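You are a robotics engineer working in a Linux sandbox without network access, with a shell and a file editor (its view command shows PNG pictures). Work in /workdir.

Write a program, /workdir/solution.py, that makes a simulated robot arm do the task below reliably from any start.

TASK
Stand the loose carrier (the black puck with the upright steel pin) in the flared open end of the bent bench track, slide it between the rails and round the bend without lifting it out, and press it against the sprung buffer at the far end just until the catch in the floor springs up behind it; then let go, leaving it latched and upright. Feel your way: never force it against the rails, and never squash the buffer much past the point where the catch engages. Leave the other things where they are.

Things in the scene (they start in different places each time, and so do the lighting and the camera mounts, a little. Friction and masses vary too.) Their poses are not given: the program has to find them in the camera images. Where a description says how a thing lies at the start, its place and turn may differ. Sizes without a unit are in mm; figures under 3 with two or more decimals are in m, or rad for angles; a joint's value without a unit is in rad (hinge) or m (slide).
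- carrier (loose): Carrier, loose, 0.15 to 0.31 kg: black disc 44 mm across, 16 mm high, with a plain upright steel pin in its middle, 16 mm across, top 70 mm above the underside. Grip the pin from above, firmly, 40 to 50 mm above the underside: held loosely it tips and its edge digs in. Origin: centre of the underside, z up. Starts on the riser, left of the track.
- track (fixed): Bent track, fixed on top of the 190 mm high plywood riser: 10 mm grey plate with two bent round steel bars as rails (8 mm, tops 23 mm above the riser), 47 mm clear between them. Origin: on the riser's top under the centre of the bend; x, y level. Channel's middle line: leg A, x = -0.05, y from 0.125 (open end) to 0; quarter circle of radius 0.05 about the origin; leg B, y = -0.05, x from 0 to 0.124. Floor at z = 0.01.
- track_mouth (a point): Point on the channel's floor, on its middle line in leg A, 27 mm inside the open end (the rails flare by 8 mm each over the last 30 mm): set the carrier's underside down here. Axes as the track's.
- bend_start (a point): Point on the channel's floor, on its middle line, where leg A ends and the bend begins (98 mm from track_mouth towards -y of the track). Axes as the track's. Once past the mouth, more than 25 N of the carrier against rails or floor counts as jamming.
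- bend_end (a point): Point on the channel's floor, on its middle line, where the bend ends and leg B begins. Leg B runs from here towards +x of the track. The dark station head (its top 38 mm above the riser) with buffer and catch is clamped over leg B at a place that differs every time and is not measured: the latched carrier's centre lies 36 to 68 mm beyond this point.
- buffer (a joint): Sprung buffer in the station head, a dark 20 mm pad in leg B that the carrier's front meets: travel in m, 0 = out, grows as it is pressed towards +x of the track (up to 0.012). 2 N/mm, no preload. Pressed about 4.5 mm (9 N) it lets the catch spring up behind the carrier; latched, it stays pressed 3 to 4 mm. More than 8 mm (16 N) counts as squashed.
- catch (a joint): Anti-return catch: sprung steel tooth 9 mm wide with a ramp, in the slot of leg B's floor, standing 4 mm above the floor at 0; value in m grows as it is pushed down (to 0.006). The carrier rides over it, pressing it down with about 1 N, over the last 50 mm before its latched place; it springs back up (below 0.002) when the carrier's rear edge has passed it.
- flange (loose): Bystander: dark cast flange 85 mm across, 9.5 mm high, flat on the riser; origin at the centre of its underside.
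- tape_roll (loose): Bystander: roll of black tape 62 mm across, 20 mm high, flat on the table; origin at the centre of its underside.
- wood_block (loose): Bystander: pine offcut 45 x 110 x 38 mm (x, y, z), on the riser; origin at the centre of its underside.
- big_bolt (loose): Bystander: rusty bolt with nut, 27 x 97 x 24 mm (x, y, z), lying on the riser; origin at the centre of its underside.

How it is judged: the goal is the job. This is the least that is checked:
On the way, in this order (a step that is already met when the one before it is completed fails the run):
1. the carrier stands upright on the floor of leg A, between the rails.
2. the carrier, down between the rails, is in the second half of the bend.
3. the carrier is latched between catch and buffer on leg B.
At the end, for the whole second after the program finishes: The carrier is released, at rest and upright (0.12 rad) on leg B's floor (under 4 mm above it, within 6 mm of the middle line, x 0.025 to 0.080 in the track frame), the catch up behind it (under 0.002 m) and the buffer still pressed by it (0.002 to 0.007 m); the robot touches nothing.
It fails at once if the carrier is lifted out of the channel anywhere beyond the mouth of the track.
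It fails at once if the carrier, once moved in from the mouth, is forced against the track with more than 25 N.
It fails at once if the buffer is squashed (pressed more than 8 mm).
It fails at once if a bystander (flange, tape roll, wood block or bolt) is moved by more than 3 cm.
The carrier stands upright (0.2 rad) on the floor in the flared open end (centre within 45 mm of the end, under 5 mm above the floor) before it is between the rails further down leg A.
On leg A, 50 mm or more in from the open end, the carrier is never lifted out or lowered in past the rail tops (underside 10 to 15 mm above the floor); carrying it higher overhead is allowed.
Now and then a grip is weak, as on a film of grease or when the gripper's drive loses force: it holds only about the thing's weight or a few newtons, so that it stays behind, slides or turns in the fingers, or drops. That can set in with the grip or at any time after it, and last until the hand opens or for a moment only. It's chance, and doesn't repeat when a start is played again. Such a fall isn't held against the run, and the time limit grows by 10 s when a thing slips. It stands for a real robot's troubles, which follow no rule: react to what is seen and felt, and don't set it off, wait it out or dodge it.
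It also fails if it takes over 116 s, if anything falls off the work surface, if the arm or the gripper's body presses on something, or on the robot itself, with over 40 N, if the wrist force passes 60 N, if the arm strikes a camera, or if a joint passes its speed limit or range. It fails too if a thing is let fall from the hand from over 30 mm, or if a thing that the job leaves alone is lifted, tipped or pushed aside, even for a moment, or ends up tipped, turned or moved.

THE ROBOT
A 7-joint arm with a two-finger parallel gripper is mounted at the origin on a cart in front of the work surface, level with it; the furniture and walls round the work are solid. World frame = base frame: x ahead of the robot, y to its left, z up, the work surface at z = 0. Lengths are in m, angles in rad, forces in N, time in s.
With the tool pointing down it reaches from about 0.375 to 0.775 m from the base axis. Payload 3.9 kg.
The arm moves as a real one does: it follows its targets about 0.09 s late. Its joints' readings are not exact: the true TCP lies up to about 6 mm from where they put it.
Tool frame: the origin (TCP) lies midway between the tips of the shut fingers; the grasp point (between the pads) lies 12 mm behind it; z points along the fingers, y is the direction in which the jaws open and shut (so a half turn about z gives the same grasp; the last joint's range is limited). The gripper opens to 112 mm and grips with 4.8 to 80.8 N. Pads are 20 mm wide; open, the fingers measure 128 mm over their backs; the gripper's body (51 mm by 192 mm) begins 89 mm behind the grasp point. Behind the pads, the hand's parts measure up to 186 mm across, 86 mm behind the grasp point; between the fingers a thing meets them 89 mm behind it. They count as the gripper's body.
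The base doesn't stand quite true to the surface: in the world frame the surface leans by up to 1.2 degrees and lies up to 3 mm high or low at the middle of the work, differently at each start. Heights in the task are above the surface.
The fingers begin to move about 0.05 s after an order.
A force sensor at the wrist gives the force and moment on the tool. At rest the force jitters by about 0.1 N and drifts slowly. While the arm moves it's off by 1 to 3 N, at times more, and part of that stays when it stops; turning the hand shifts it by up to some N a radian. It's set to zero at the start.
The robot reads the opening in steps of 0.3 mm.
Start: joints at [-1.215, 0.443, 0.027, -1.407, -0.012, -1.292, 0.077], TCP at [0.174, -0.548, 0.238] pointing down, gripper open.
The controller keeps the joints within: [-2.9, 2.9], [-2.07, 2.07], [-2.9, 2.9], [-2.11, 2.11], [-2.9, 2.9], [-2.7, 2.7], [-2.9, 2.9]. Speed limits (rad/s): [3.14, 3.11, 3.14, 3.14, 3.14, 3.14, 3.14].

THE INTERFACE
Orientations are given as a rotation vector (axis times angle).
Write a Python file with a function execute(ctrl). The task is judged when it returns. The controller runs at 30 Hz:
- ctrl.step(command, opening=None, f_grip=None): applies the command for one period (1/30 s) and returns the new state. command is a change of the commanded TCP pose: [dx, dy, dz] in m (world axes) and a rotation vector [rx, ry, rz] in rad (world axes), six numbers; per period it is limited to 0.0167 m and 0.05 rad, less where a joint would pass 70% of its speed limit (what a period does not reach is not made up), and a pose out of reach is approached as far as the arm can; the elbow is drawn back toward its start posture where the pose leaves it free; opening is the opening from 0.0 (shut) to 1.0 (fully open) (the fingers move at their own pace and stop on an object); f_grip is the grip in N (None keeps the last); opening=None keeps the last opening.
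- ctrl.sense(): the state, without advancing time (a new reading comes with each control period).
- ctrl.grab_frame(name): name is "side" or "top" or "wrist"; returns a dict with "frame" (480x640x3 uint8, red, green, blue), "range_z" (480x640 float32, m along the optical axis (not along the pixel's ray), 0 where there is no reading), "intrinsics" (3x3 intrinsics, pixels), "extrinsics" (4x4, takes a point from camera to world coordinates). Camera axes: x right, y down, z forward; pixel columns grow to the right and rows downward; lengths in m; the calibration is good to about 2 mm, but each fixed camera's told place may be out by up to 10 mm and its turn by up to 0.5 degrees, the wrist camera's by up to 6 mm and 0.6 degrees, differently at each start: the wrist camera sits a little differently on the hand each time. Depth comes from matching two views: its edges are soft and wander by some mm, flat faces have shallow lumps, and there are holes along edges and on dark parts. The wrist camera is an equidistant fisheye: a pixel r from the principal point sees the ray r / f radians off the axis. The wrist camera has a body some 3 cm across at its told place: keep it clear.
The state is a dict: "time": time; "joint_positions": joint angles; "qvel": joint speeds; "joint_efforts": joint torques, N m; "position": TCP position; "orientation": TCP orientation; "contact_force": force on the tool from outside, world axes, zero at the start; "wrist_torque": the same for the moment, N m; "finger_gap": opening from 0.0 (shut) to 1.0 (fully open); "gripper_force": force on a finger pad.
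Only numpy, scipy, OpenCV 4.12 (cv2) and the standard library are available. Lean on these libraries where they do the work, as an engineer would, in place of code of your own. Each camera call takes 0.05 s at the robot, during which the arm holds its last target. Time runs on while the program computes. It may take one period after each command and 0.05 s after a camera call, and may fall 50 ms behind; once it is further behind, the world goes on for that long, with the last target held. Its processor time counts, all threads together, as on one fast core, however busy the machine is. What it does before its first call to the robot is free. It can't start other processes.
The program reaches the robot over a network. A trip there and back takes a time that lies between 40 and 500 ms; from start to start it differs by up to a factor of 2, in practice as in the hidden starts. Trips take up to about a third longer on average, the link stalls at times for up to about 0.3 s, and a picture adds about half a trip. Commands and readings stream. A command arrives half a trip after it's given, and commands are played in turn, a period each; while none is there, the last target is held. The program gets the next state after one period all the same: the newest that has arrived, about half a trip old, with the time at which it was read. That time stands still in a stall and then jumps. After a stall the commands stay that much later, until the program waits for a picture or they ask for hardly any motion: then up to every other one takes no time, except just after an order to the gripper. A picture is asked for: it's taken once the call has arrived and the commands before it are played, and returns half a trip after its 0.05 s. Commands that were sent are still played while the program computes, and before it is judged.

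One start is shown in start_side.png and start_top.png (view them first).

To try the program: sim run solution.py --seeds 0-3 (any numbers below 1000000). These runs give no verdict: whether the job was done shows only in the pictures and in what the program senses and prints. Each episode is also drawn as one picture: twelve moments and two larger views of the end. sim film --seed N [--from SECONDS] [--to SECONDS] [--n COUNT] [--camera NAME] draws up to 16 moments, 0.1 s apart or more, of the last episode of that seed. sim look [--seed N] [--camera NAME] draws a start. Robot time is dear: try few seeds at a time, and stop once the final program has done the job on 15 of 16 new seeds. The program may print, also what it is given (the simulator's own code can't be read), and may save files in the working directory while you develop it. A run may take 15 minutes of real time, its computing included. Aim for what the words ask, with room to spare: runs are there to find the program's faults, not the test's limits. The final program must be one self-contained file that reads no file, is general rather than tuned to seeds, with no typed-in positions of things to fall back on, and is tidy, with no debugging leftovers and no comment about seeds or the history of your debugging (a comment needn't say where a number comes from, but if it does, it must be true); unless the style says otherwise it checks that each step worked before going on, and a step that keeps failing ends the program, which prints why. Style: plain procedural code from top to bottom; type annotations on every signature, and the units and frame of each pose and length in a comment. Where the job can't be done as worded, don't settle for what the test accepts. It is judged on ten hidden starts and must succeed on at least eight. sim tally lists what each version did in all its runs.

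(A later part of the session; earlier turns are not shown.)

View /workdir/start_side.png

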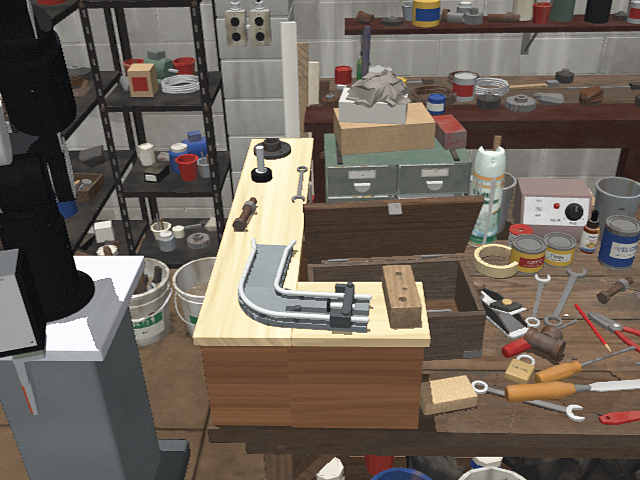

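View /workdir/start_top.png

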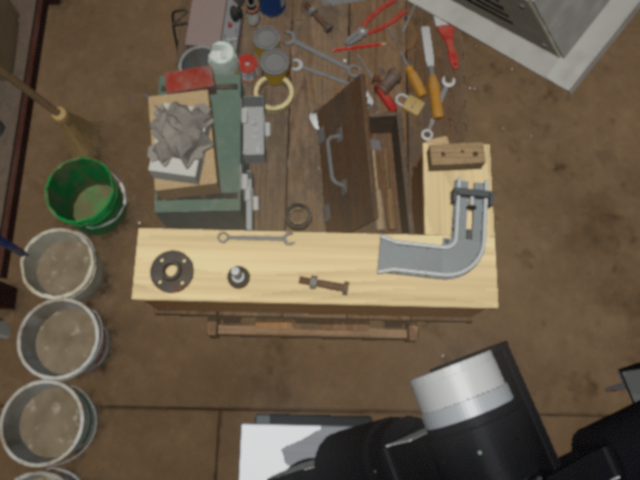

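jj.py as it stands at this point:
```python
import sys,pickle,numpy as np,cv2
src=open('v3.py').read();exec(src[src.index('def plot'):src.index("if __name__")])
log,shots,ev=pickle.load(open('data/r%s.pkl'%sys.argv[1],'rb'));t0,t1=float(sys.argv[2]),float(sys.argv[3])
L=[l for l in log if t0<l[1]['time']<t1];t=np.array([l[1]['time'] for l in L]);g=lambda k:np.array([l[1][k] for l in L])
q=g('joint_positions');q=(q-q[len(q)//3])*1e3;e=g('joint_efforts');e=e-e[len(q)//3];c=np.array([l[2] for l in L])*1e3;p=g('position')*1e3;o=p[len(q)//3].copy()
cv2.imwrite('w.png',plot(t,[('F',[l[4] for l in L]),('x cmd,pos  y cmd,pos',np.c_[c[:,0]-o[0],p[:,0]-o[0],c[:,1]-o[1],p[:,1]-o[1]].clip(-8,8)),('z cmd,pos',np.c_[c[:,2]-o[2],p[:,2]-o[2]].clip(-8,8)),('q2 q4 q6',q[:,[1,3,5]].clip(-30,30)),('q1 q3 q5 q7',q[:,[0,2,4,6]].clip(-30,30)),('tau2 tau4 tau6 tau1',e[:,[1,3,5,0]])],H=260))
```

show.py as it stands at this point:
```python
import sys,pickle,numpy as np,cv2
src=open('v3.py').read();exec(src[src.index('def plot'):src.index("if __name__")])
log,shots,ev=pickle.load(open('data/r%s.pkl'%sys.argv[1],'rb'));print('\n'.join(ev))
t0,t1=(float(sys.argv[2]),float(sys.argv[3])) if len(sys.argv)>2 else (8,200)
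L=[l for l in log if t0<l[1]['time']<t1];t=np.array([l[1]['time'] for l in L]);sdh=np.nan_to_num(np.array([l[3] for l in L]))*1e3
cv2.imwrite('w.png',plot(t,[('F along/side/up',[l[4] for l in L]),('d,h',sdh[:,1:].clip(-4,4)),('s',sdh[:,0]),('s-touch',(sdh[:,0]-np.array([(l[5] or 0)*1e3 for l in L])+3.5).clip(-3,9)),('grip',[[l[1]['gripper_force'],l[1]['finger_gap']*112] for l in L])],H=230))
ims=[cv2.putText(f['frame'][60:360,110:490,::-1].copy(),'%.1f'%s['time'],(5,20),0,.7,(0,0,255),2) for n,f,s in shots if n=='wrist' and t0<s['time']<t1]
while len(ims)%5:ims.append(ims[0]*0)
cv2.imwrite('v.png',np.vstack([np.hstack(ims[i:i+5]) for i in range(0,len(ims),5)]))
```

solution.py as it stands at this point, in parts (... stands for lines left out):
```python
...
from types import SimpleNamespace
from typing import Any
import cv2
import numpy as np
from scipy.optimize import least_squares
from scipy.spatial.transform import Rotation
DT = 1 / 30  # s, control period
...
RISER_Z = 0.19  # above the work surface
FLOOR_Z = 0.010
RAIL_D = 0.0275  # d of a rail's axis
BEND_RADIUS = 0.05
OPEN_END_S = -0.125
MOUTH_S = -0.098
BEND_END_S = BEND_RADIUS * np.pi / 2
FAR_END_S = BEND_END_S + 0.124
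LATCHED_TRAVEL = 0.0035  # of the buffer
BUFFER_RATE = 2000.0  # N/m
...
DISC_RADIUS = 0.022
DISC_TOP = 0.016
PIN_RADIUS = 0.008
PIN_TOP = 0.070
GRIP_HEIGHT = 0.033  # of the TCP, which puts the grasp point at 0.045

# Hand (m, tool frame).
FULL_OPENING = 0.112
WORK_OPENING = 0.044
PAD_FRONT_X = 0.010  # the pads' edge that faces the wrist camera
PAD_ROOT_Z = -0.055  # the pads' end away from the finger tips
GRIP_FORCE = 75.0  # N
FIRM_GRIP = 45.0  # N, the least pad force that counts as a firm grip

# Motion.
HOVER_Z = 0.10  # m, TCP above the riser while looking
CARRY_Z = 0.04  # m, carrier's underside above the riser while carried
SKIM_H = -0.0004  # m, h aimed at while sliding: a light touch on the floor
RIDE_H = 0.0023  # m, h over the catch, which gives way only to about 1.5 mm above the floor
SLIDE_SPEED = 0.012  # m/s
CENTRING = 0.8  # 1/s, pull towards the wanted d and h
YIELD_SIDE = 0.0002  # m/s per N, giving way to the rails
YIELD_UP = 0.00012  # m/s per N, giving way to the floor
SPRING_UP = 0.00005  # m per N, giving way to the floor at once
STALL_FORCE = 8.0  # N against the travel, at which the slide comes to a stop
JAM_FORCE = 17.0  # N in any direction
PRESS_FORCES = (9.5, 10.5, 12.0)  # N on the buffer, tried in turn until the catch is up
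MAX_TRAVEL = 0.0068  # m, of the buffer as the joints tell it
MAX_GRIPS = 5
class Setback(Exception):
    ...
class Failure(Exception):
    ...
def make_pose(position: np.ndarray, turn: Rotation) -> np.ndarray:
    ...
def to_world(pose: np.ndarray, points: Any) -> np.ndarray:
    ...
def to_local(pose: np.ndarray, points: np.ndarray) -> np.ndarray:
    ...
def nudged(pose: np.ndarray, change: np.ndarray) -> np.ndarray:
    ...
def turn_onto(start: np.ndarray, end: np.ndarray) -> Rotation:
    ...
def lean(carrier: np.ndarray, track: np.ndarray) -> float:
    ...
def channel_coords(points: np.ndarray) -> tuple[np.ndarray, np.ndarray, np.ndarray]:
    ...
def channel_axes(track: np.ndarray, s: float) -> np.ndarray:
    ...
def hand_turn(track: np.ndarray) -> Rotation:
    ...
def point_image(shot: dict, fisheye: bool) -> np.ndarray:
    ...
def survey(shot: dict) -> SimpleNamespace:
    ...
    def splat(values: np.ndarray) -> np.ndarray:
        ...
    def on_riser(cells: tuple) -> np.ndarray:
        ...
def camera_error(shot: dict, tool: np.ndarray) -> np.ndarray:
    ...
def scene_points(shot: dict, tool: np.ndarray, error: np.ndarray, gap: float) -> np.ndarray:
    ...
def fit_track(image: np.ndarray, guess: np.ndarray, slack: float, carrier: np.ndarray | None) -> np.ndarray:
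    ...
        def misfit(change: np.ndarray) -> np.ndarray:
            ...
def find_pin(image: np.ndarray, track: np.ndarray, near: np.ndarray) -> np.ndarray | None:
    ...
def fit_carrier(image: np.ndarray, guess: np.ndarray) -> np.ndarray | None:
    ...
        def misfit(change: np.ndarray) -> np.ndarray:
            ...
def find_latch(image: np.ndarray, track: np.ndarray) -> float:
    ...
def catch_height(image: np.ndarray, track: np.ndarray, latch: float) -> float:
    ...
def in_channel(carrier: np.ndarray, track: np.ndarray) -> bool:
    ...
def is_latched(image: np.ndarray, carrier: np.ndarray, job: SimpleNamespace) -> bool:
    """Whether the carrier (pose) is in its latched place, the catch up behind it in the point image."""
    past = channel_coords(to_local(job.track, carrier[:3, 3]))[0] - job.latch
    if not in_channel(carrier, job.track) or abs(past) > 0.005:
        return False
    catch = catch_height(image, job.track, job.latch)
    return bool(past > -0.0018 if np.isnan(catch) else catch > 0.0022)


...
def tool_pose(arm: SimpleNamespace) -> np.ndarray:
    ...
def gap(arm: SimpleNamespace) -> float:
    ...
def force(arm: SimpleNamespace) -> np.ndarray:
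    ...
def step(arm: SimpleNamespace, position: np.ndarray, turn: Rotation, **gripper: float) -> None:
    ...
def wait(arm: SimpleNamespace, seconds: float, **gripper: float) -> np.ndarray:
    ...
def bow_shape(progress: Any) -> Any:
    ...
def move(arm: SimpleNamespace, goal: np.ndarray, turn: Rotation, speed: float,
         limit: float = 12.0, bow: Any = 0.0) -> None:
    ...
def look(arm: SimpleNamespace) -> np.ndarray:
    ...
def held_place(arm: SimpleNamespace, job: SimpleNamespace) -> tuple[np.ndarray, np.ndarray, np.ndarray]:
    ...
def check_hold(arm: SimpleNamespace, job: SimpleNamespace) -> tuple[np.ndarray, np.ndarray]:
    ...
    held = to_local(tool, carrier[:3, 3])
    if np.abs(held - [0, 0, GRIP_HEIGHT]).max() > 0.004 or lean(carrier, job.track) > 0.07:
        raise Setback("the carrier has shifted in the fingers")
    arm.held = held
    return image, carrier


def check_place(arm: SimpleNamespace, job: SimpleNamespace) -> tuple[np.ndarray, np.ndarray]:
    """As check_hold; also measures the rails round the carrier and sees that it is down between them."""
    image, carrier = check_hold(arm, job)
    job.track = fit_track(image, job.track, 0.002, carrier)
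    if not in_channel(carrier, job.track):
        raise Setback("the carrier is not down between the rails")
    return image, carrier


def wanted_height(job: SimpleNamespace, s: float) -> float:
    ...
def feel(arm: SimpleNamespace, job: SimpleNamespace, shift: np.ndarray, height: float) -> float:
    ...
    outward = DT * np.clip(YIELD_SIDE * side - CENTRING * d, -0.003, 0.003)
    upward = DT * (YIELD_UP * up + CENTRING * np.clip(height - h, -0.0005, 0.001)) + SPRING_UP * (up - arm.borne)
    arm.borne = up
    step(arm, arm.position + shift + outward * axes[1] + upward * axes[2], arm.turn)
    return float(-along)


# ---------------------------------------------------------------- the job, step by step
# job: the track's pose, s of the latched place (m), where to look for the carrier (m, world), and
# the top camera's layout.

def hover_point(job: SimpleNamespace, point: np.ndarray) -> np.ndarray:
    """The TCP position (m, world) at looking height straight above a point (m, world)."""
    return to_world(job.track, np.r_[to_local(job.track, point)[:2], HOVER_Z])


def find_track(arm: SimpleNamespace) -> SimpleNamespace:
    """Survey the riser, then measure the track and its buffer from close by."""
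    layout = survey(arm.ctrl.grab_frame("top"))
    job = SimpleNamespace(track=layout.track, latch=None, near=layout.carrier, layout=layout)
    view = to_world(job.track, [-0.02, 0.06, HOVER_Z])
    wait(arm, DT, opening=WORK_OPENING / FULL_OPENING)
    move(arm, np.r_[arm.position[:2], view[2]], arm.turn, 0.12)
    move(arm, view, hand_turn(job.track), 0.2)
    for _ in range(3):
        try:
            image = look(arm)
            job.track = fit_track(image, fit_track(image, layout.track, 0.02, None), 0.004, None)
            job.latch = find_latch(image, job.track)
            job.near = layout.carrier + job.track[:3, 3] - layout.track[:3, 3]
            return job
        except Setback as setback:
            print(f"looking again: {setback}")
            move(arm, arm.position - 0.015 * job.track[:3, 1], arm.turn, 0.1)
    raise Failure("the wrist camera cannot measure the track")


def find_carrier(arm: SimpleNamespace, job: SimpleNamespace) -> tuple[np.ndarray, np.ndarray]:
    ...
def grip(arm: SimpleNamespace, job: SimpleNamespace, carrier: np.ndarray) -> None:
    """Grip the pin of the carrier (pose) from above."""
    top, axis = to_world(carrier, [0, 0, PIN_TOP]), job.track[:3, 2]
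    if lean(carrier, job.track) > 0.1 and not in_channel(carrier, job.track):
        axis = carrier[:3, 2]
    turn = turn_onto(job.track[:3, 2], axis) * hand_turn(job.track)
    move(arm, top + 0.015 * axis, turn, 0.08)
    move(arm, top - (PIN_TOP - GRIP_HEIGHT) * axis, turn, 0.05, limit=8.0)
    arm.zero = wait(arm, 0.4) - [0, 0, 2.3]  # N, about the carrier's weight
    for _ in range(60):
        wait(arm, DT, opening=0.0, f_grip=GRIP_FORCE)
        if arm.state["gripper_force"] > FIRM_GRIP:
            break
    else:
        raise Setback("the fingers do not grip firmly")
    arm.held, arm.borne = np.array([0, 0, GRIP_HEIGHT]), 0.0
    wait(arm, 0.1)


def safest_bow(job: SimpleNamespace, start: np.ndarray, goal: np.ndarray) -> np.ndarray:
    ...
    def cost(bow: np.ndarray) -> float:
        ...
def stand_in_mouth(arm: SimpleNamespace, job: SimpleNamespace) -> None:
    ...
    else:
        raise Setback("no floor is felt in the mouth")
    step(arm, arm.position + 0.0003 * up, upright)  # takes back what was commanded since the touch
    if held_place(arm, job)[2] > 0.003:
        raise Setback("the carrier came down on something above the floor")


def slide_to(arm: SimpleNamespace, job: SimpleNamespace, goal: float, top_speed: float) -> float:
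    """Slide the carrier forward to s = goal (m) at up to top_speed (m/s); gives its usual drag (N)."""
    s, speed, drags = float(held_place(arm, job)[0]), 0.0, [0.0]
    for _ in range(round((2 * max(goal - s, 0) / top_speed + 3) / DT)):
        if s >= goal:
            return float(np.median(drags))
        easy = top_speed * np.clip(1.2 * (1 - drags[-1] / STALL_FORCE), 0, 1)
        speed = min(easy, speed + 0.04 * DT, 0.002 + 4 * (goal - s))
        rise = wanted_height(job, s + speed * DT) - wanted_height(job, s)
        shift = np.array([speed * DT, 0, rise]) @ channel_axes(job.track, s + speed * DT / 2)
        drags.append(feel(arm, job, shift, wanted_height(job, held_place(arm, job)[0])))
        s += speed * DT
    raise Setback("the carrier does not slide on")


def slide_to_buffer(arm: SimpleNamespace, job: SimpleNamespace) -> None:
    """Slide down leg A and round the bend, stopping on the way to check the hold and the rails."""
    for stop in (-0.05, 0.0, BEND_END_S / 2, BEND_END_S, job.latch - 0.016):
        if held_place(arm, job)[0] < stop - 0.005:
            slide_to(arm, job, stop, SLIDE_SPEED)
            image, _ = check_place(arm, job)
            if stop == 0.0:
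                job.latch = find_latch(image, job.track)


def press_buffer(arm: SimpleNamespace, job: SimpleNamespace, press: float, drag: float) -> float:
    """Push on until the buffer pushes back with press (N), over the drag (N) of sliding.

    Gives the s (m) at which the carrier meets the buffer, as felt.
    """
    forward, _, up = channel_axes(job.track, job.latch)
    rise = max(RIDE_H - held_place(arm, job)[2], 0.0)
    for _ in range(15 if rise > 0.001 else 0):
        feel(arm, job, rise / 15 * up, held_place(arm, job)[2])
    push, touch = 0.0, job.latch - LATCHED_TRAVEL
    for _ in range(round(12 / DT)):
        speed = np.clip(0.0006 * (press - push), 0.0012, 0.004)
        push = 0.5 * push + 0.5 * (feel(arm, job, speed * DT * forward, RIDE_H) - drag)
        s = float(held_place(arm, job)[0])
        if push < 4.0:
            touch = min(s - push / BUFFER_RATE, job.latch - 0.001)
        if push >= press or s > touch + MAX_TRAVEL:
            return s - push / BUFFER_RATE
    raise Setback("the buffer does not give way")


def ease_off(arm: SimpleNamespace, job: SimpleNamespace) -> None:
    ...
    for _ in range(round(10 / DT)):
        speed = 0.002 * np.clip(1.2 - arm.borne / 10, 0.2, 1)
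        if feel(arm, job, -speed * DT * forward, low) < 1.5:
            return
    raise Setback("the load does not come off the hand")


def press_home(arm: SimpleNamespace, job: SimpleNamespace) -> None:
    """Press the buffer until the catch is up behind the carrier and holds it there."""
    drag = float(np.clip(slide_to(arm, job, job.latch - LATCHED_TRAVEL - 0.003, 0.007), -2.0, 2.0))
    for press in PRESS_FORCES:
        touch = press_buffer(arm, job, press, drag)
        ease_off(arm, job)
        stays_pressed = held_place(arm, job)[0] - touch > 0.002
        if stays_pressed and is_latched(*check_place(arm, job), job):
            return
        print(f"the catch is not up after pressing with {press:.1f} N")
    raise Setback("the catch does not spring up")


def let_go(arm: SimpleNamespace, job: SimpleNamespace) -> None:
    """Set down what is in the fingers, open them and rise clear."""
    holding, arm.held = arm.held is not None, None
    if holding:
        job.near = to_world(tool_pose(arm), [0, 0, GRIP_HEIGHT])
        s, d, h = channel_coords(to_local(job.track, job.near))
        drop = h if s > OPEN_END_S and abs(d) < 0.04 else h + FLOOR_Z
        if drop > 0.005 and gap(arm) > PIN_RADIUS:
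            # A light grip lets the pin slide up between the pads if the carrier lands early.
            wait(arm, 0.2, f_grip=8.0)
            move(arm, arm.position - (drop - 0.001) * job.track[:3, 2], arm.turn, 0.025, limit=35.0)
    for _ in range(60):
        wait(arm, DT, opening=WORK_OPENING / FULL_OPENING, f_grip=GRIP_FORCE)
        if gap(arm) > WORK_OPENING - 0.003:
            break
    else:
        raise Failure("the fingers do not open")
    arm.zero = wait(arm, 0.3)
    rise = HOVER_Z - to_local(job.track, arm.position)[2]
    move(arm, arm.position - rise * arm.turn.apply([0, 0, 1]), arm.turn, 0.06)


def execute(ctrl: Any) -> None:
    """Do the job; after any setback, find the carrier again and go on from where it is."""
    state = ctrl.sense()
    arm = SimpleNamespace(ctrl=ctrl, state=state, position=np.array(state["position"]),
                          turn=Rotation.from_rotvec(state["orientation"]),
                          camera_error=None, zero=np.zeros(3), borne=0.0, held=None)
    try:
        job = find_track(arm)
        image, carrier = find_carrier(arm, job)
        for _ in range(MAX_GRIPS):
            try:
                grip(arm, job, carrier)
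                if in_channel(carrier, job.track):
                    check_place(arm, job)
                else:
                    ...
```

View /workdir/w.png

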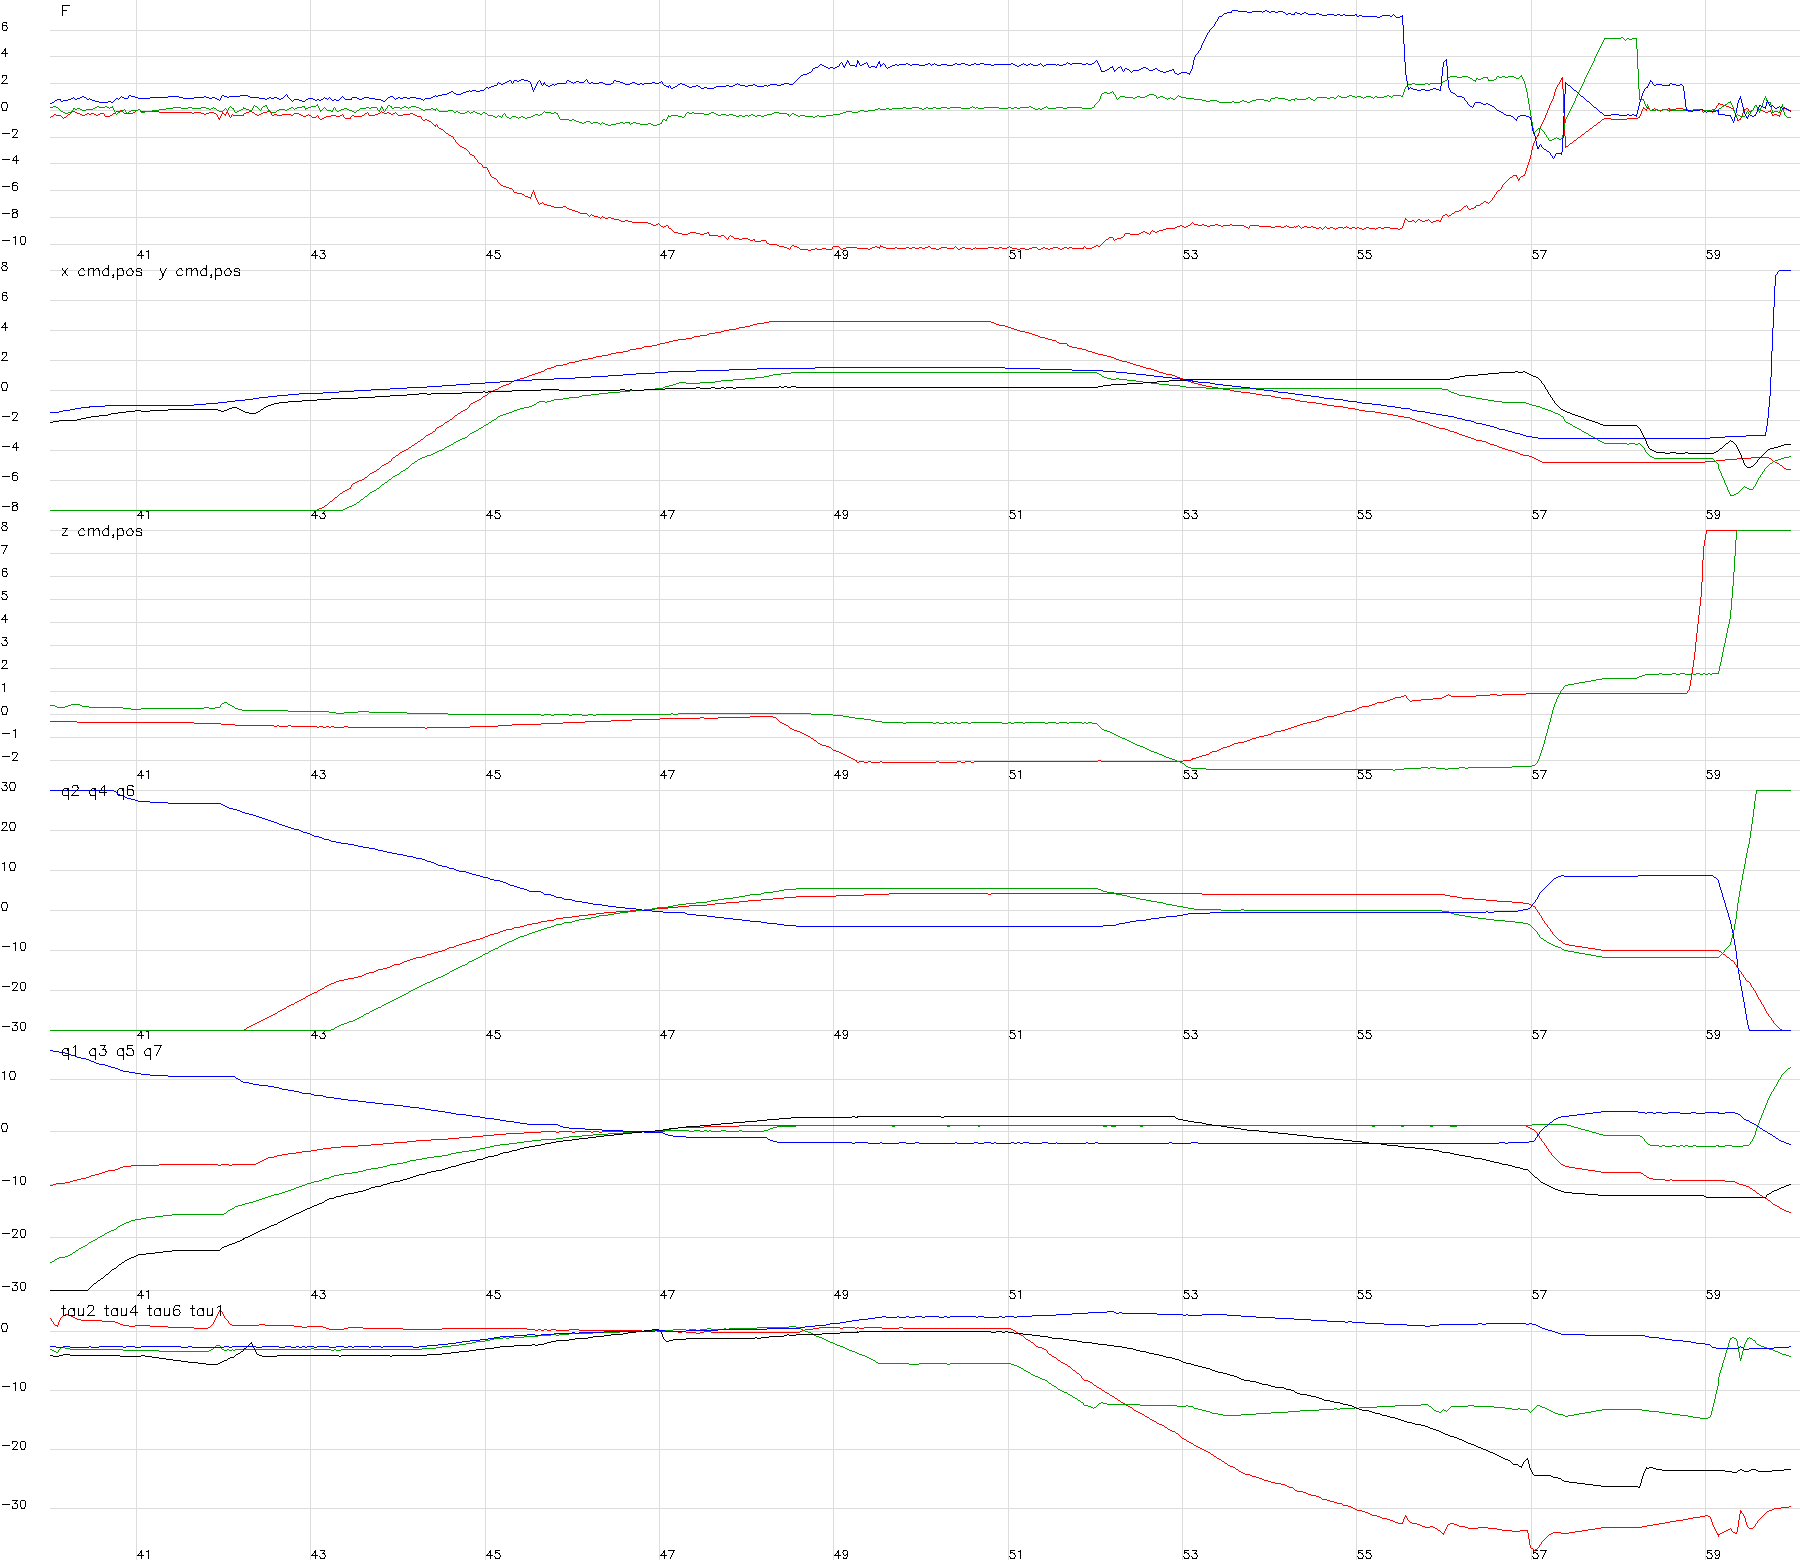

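```bash
cd /workdir; cat > kin.py <<'E'
import pickle,glob,numpy as np
from scipy.spatial.transform import Rotation as Ro
from scipy.optimize import least_squares
np.set_printoptions(suppress=True,precision=4,linewidth=200)
S=[l[3] for f in glob.glob('data/p[12]*') for l in pickle.load(open(f,'rb'))[0]][::8]
q=np.array([s['joint_positions'] for s in S]);P=np.array([s['position'] for s in S]);R=Ro.from_rotvec([s['orientation'] for s in S])
import itertools
for sg in itertools.product([1,-1],repeat=2):
    r=Ro.identity(len(q));Rs=[]
    for i,(ax,s) in enumerate(zip('zyzyzyz',[1,1,1,sg[0],1,sg[1],1])):r=r*Ro.from_euler(ax,s*q[:,i]);Rs.append(r)
    e=(r.inv()*R);sp=(e*e.mean().inv()).magnitude().max()
    A=np.stack([np.tile([0,0,1.],(len(q),1)),Rs[1].apply([0,0,1]),Rs[3].apply([0,0,1]),Rs[6].apply([0,0,1])],-1).reshape(-1,4)
    x,res,*_=np.linalg.lstsq(A,P.ravel(),rcond=None);print(sg,sp,x,np.abs(A@x-P.ravel()).max())
E
python3 kin.py
```

```text
(1, 1) 1.653847535479522 [-1.482   3.0499 -0.3407  1.2997] 0.09127136016600296
(1, -1) 3.115331579358136 [-0.9529  1.6549 -0.0137 -0.355 ] 0.14728381156092824
(-1, 1) 3.121693209317317 [-0.0696  0.4898  0.3942 -0.0309] 0.04157385101647662
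(-1, -1) 1.7107003271414697e-15 [4.0159 0.5535 0.3762 4.1761] 0.05339790311648439
```

```bash
cd /workdir; cat >> kin.py <<'E'
cols=[np.tile([0,0,1.],(len(q),1))];names=['base']
for i,axs in [(0,'x'),(1,'z'),(2,'xy'),(3,'xz'),(4,'xy'),(5,'xz'),(6,'xy')]:
    for a in axs:cols.append(Rs[i].apply(np.eye(3)['xyz'.index(a)]));names.append(f'{i+1}{a}')
cols.append(Rs[1].apply([1,0,0]));names.append('2x');cols.append(Rs[0].apply([0,1,0]));names.append('1y')
A=np.stack(cols,-1).reshape(-1,len(cols));x,*_=np.linalg.lstsq(A,P.ravel(),rcond=None);print(dict(zip(names,x.round(4))),np.abs(A@x-P.ravel()).max())
E
python3 kin.py | tail -1
```

```text
{'base': np.float64(0.2766), '1x': np.float64(-0.0), '2z': np.float64(0.4656), '3x': np.float64(0.0), '3y': np.float64(-0.0687), '4x': np.float64(-0.0), '4z': np.float64(0.3869), '5x': np.float64(0.0), '5y': np.float64(-0.0463), '6x': np.float64(-0.0), '6z': np.float64(0.3514), '7x': np.float64(-0.0), '7y': np.float64(-0.0), '2x': np.float64(0.0), '1y': np.float64(0.0764)} 1.8041124150158794e-15
```

```bash
cd /workdir; python3 - <<'E'
s=open('solution.py').read()
def rep(a,b,n=1):
    global s
    assert s.count(a)==n,(a,s.count(a))
    s=s.replace(a,b)
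rep("GRIP_FORCE = 75.0","WRIST_LENGTH = 0.351  # from the wrist's pitch axis to the TCP\nGRIP_FORCE = 75.0")
a=s.index("def feel(");b=s.index("# ---------------------------------------------------------------- the job")
s=s[:a]+'''def watch(arm: SimpleNamespace, axes: np.ndarray) -> np.ndarray:
    """The force on the held carrier (N) along the axes (rows, world), if it and the grip are in order."""
    if np.linalg.norm(force(arm)) > JAM_FORCE:
        raise Setback("the carrier is jamming")
    if arm.state["gripper_force"] < FIRM_GRIP:
        raise Setback("the grip has gone weak")
    return axes @ force(arm)


def feel(arm: SimpleNamespace, job: SimpleNamespace, shift: np.ndarray, height: float) -> float:
    """One period in the channel: move by shift (m, world), keeping to the middle line and to
    h = height (m) but giving way to rails and floor. Gives the force against the travel (N).
    """
    s, d, h = held_place(arm, job)
    axes = channel_axes(job.track, s)
    along, side, up = watch(arm, axes)
    up = max(up, 0.0)
    outward = DT * np.clip(YIELD_SIDE * side - CENTRING * d, -0.003, 0.003)
    upward = DT * CENTRING * np.clip(height - h, -0.0005, 0.001) + SPRING_UP * (up - arm.borne)
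    if (arm.position - arm.state["position"]) @ axes[2] < 0.001:  # further ahead, a stuck arm would later hop
        upward += DT * YIELD_UP * up
    arm.borne = up
    step(arm, arm.position + shift + outward * axes[1] + upward * axes[2], arm.turn)
    return float(-along)


def swing(arm: SimpleNamespace, axes: np.ndarray, shift: np.ndarray, lever: np.ndarray) -> float:
    """One period: move the TCP by shift (m, world) on an arc about the point that lies lever (m, world)
    behind it. Gives the force against the first of the axes (N).
    """
    along = watch(arm, axes)[0]
    step(arm, arm.position + shift, Rotation.from_rotvec(np.cross(lever, shift) / (lever @ lever)) * arm.turn)
    return float(-along)


'''+s[b:]
a=s.index("def press_buffer");b=s.index("def let_go")
s=s[:a]+'''def press_home(arm: SimpleNamespace, job: SimpleNamespace) -> None:
    """Press the buffer until the catch is up behind the carrier, then leave the load to the catch.

    Under load the shoulder and elbow stick when they reverse and then lurch, which would lift the
    carrier back over the catch. So the wrist does the pressing and the easing off.
    """
    axes = channel_axes(job.track, job.latch)
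    forward, _, up = axes
    from_wrist = -WRIST_LENGTH * up
    press = PRESS_FORCES[min(job.presses, len(PRESS_FORCES) - 1)]

    drag = np.clip(slide_to(arm, job, job.latch - LATCHED_TRAVEL - 0.003, 0.007), -2.0, 2.0)
    for _ in range(round(5 / DT)):
        push = feel(arm, job, 0.003 * DT * forward, RIDE_H) - drag
        s, _, height = held_place(arm, job)
        if push > 2.0 or s > job.latch:
            break
    touch = s - max(push, 0.0) / BUFFER_RATE  # s at which the carrier meets the buffer

    for _ in range(round(10 / DT)):
        speed = np.clip(0.0006 * (press - push), 0.0012, 0.004)
        push = 0.5 * push + 0.5 * (swing(arm, axes, speed * DT * forward, from_wrist) - drag)
        s = held_place(arm, job)[0]
        if push >= press or s > touch + MAX_TRAVEL:
            break
    else:
        raise Setback("the buffer does not give way")
    touch = s - push / BUFFER_RATE
    job.presses += 1

    # Down to the floor first: a carrier that sinks while it rests on the catch drags the catch down.
    for _ in range(36):
        swing(arm, axes, -height / 36 * up, arm.position * [1, 1, 0])
    wait(arm, 0.3)
    for _ in range(round(8 / DT)):
        push = swing(arm, axes, -np.clip(0.0005 * push, 0.0015, 0.003) * DT * forward, from_wrist)
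        if push < 1.5:
            break
    else:
        raise Setback("the load does not come off the hand")
    if held_place(arm, job)[0] < touch + 0.002:
        raise Setback("the catch does not hold the carrier")


'''+s[b:]
rep('''    if lean(carrier, job.track) > 0.1 and not in_channel(carrier, job.track):''','''    if lean(carrier, job.track) > 0.03:''')
rep('''def slide_to(''','''def resume_in_channel(arm: SimpleNamespace, job: SimpleNamespace, carrier: np.ndarray) -> None:
    """Bring a carrier just gripped in the channel (pose) upright and to its height for sliding."""
    s, _, h = channel_coords(to_local(job.track, carrier[:3, 3]))
    rise = max(wanted_height(job, s) - h, 0.0)
    righting = GRIP_HEIGHT * (job.track[:3, 2] + arm.turn.apply([0, 0, 1]))
    move(arm, arm.position + rise * job.track[:3, 2] + righting, hand_turn(job.track), 0.006, limit=JAM_FORCE)
    check_place(arm, job)


def slide_to(''')
rep('''                    check_place(arm, job)
                else:''','''                    resume_in_channel(arm, job, carrier)
                else:''')
rep("latch=None, near=","latch=None, presses=0, near=")
rep('''where to look for the carrier (m, world), and
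# the top camera's layout.''','''how often the buffer has been pressed, where to
# look for the carrier (m, world), and the top camera's layout.''')
rep("or abs(past) > 0.005:","or abs(past) > 0.004 or lean(carrier, job.track) > 0.04:")
rep("catch > 0.0022","catch > 0.002")
rep('''def check_place(arm: SimpleNamespace, job: SimpleNamespace) -> tuple[np.ndarray, np.ndarray]:
    """As check_hold; also measures the rails round the carrier and sees that it is down between them."""''','''def check_place(arm: SimpleNamespace, job: SimpleNamespace) -> np.ndarray:
    """Check the hold, measure the rails and see that the carrier is down between them; gives the point image."""''')
rep('''between the rails")
    return image, carrier''','''between the rails")
    return image''')
rep("image, _ = check_place","image = check_place")
open('solution.py','w').write(s)
E
cat solution.py harness.py > dev.py; sim run dev.py --seeds 1; python3 jj.py 227288 40 58; cp w.png w2.png; python3 show.py 227288 14 70
```

View /workdir/w.png

View /workdir/w2.png

```text
seed 1: ran (57.4 s, 1.32 s of it while the program computed)
  peaks (forces smoothed over 0.04 s; joint_speed as a share of its limit): {'wrist_N': 10.74, 'joint_speed': 0.27}
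  printed:
      latched? True past 0.2 d -0.1 h 0.1 lean 0.016 catch 3.0 x 45.7
    done at 55.8 s: the carrier stands latched and released
      key 227288 cam [-3.2 -3.6 -0.6] peak N: mouth 2.5 slide 12.5 press along 10.5 total 11.0 travel 6.1 hmax 2.8
seed 1 drawn, picture: /workdir/pics/film_12_1.png
1 run
t10.7 held [-0.3  0.2 33.5] lean 0.003 sdh [-346.7  -30.7   30.7]
t14.6 held [-0.3  0.1 33.4] lean 0.005 sdh [-97.9   0.1  30.3]
t23.7 held [-0.3  0.  33.3] lean 0.004 sdh [-50.2  -0.2  -0. ]
t29.1 held [-0.   0.2 33.3] lean 0.004 sdh [0.6 0.1 0. ]
t33.5 held [-0.5  0.4 33.3] lean 0.009 sdh [38.8 -0.3  0. ]
t38.0 held [-0.5 -0.1 33.3] lean 0.008 sdh [78.9  0.3  2.5]
t41.5 held [-0.9 -0.2 33.3] lean 0.013 sdh [108.6  -0.4   2.4]
```

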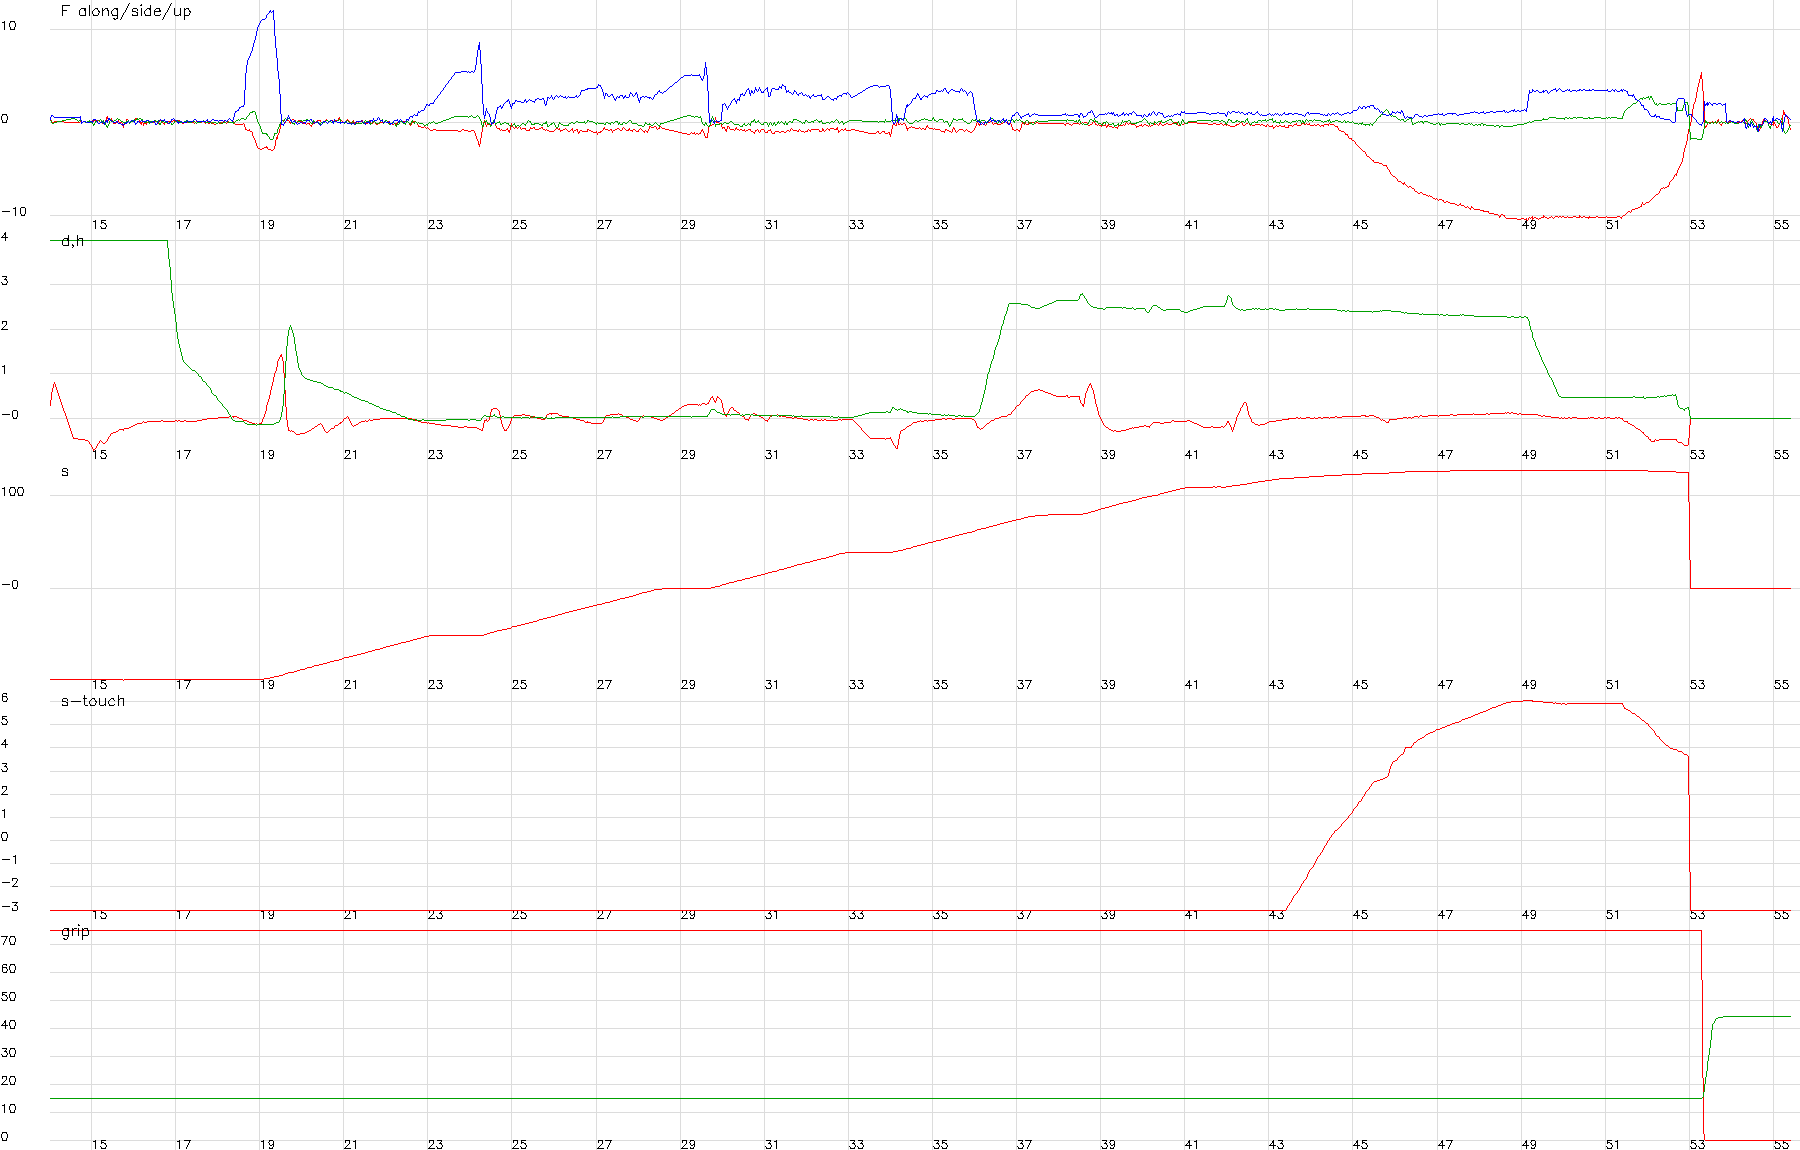

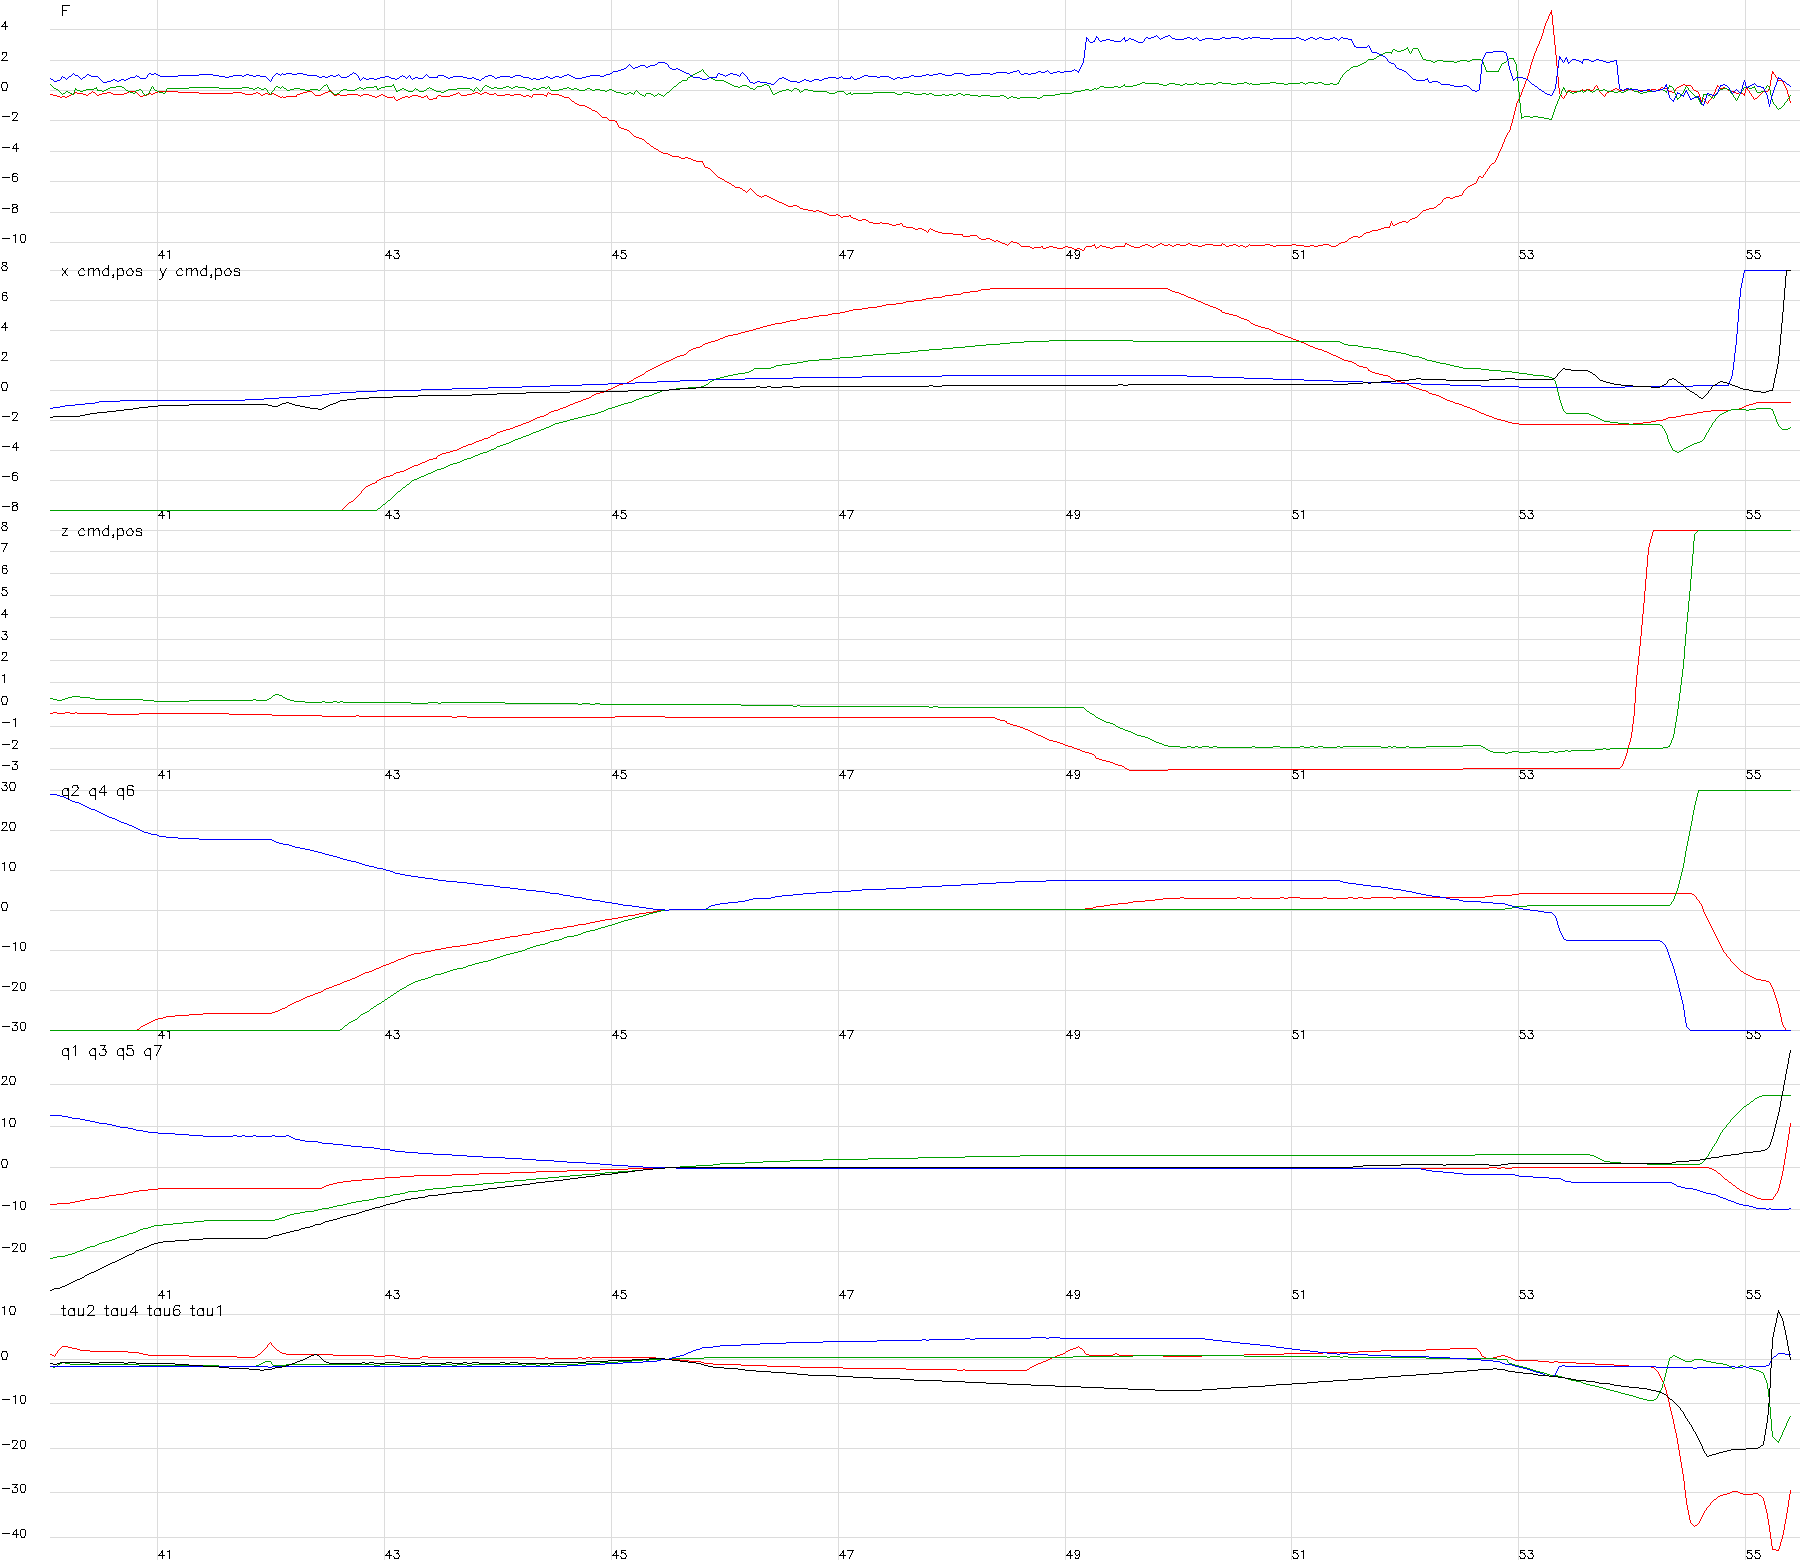

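```bash
cd /workdir; python3 - <<'E'
s=open('solution.py').read()
def rep(a,b,n=1):
    global s
    assert s.count(a)==n,(a,s.count(a))
    s=s.replace(a,b)
rep("    touch = s - push / BUFFER_RATE\n    job","    job")
a=s.index("    for _ in range(round(8 / DT)):");b=s.index("def let_go")
s=s[:a]+'''    for _ in range(round(8 / DT)):
        push = swing(arm, axes, -np.clip(0.0003 * push, 0.0015, 0.003) * DT * forward, from_wrist) - drag
        if push < 4.5:  # N; the rest comes off while the order to open is on its way
            return
    raise Setback("the load does not come off the hand")


'''+s[b:]
open('solution.py','w').write(s)
E
cat solution.py harness.py > dev.py; sim run dev.py --seeds 0; sim run dev.py --seeds 2-5
```

```text
seed 0: ran (59.59 s, 1.29 s of it while the program computed)
  peaks (forces smoothed over 0.04 s; joint_speed as a share of its limit): {'wrist_N': 10.47, 'joint_speed': 0.3}
  printed:
      latched? True past 0.6 d -0.4 h -0.0 lean 0.030 catch 2.2 x 61.7
    done at 58.0 s: the carrier stands latched and released
      key 209804 cam [-3.9  2.2 -2. ] peak N: mouth 1.9 slide 5.7 press along 10.3 total 10.7 travel 5.6 hmax 3.0
seed 0 drawn, picture: /workdir/pics/film_13_0.png
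1 run
seed 2: ran (56.89 s, 1.25 s of it while the program computed)
  peaks (forces smoothed over 0.04 s; joint_speed as a share of its limit): {'wrist_N': 10.37, 'joint_speed': 0.3}
  printed:
      latched? True past -0.8 d -0.6 h 0.1 lean 0.007 catch 3.2 x 56.0
    done at 55.3 s: the carrier stands latched and released
      key 188903 cam [-5.4  1.4  1.6] peak N: mouth 1.9 slide 10.6 press along 10.6 total 10.8 travel 4.9 hmax 2.7
seed 3: ran (62.1 s, 1.38 s of it while the program computed)
  peaks (forces smoothed over 0.04 s; joint_speed as a share of its limit): {'wrist_N': 17.9, 'joint_speed': 0.27}
  printed:
    at 17.6 s: the carrier is jamming; gripping afresh
      latched? False past -209.9 d 0.8 h -0.0 lean 0.001 catch 3.3 x 38.6
      latched? True past -0.1 d -0.6 h 0.2 lean 0.014 catch 2.7 x 38.8
    done at 60.5 s: the carrier stands latched and released
      key 180568 cam [-0.7  0.5 -2.2] peak N: mouth 2.1 slide 14.6 press along 10.6 total 11.2 travel 5.8 hmax 3.0
seed 4: ran (57.01 s, 1.26 s of it while the program computed)
  peaks (forces smoothed over 0.04 s; joint_speed as a share of its limit): {'wrist_N': 10.65, 'joint_speed': 0.3}
  printed:
      latched? True past 0.0 d -1.2 h 0.1 lean 0.017 catch 2.8 x 55.1
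    done at 55.5 s: the carrier stands latched and released
      key 223516 cam [1.3 0.6 4.8] peak N: mouth 2.0 slide 10.4 press along 10.5 total 11.0 travel 5.8 hmax 3.0
seed 5: ran (56.58 s, 1.25 s of it while the program computed)
  peaks (forces smoothed over 0.04 s; joint_speed as a share of its limit): {'wrist_N': 11.89, 'joint_speed': 0.28}
  printed:
      latched? True past -0.8 d -1.0 h 0.2 lean 0.001 catch 3.3 x 37.9
    done at 55.0 s: the carrier stands latched and released
      key 183361 cam [3.4 1.9 3.1] peak N: mouth 2.3 slide 9.0 press along 11.4 total 12.6 travel 5.9 hmax 2.8
seed 2 drawn, picture: /workdir/pics/film_17_2.png
seed 3 drawn, picture: /workdir/pics/film_17_3.png
seed 4 drawn, picture: /workdir/pics/film_17_4.png
seed 5 drawn, picture: /workdir/pics/film_17_5.png
4 run
```

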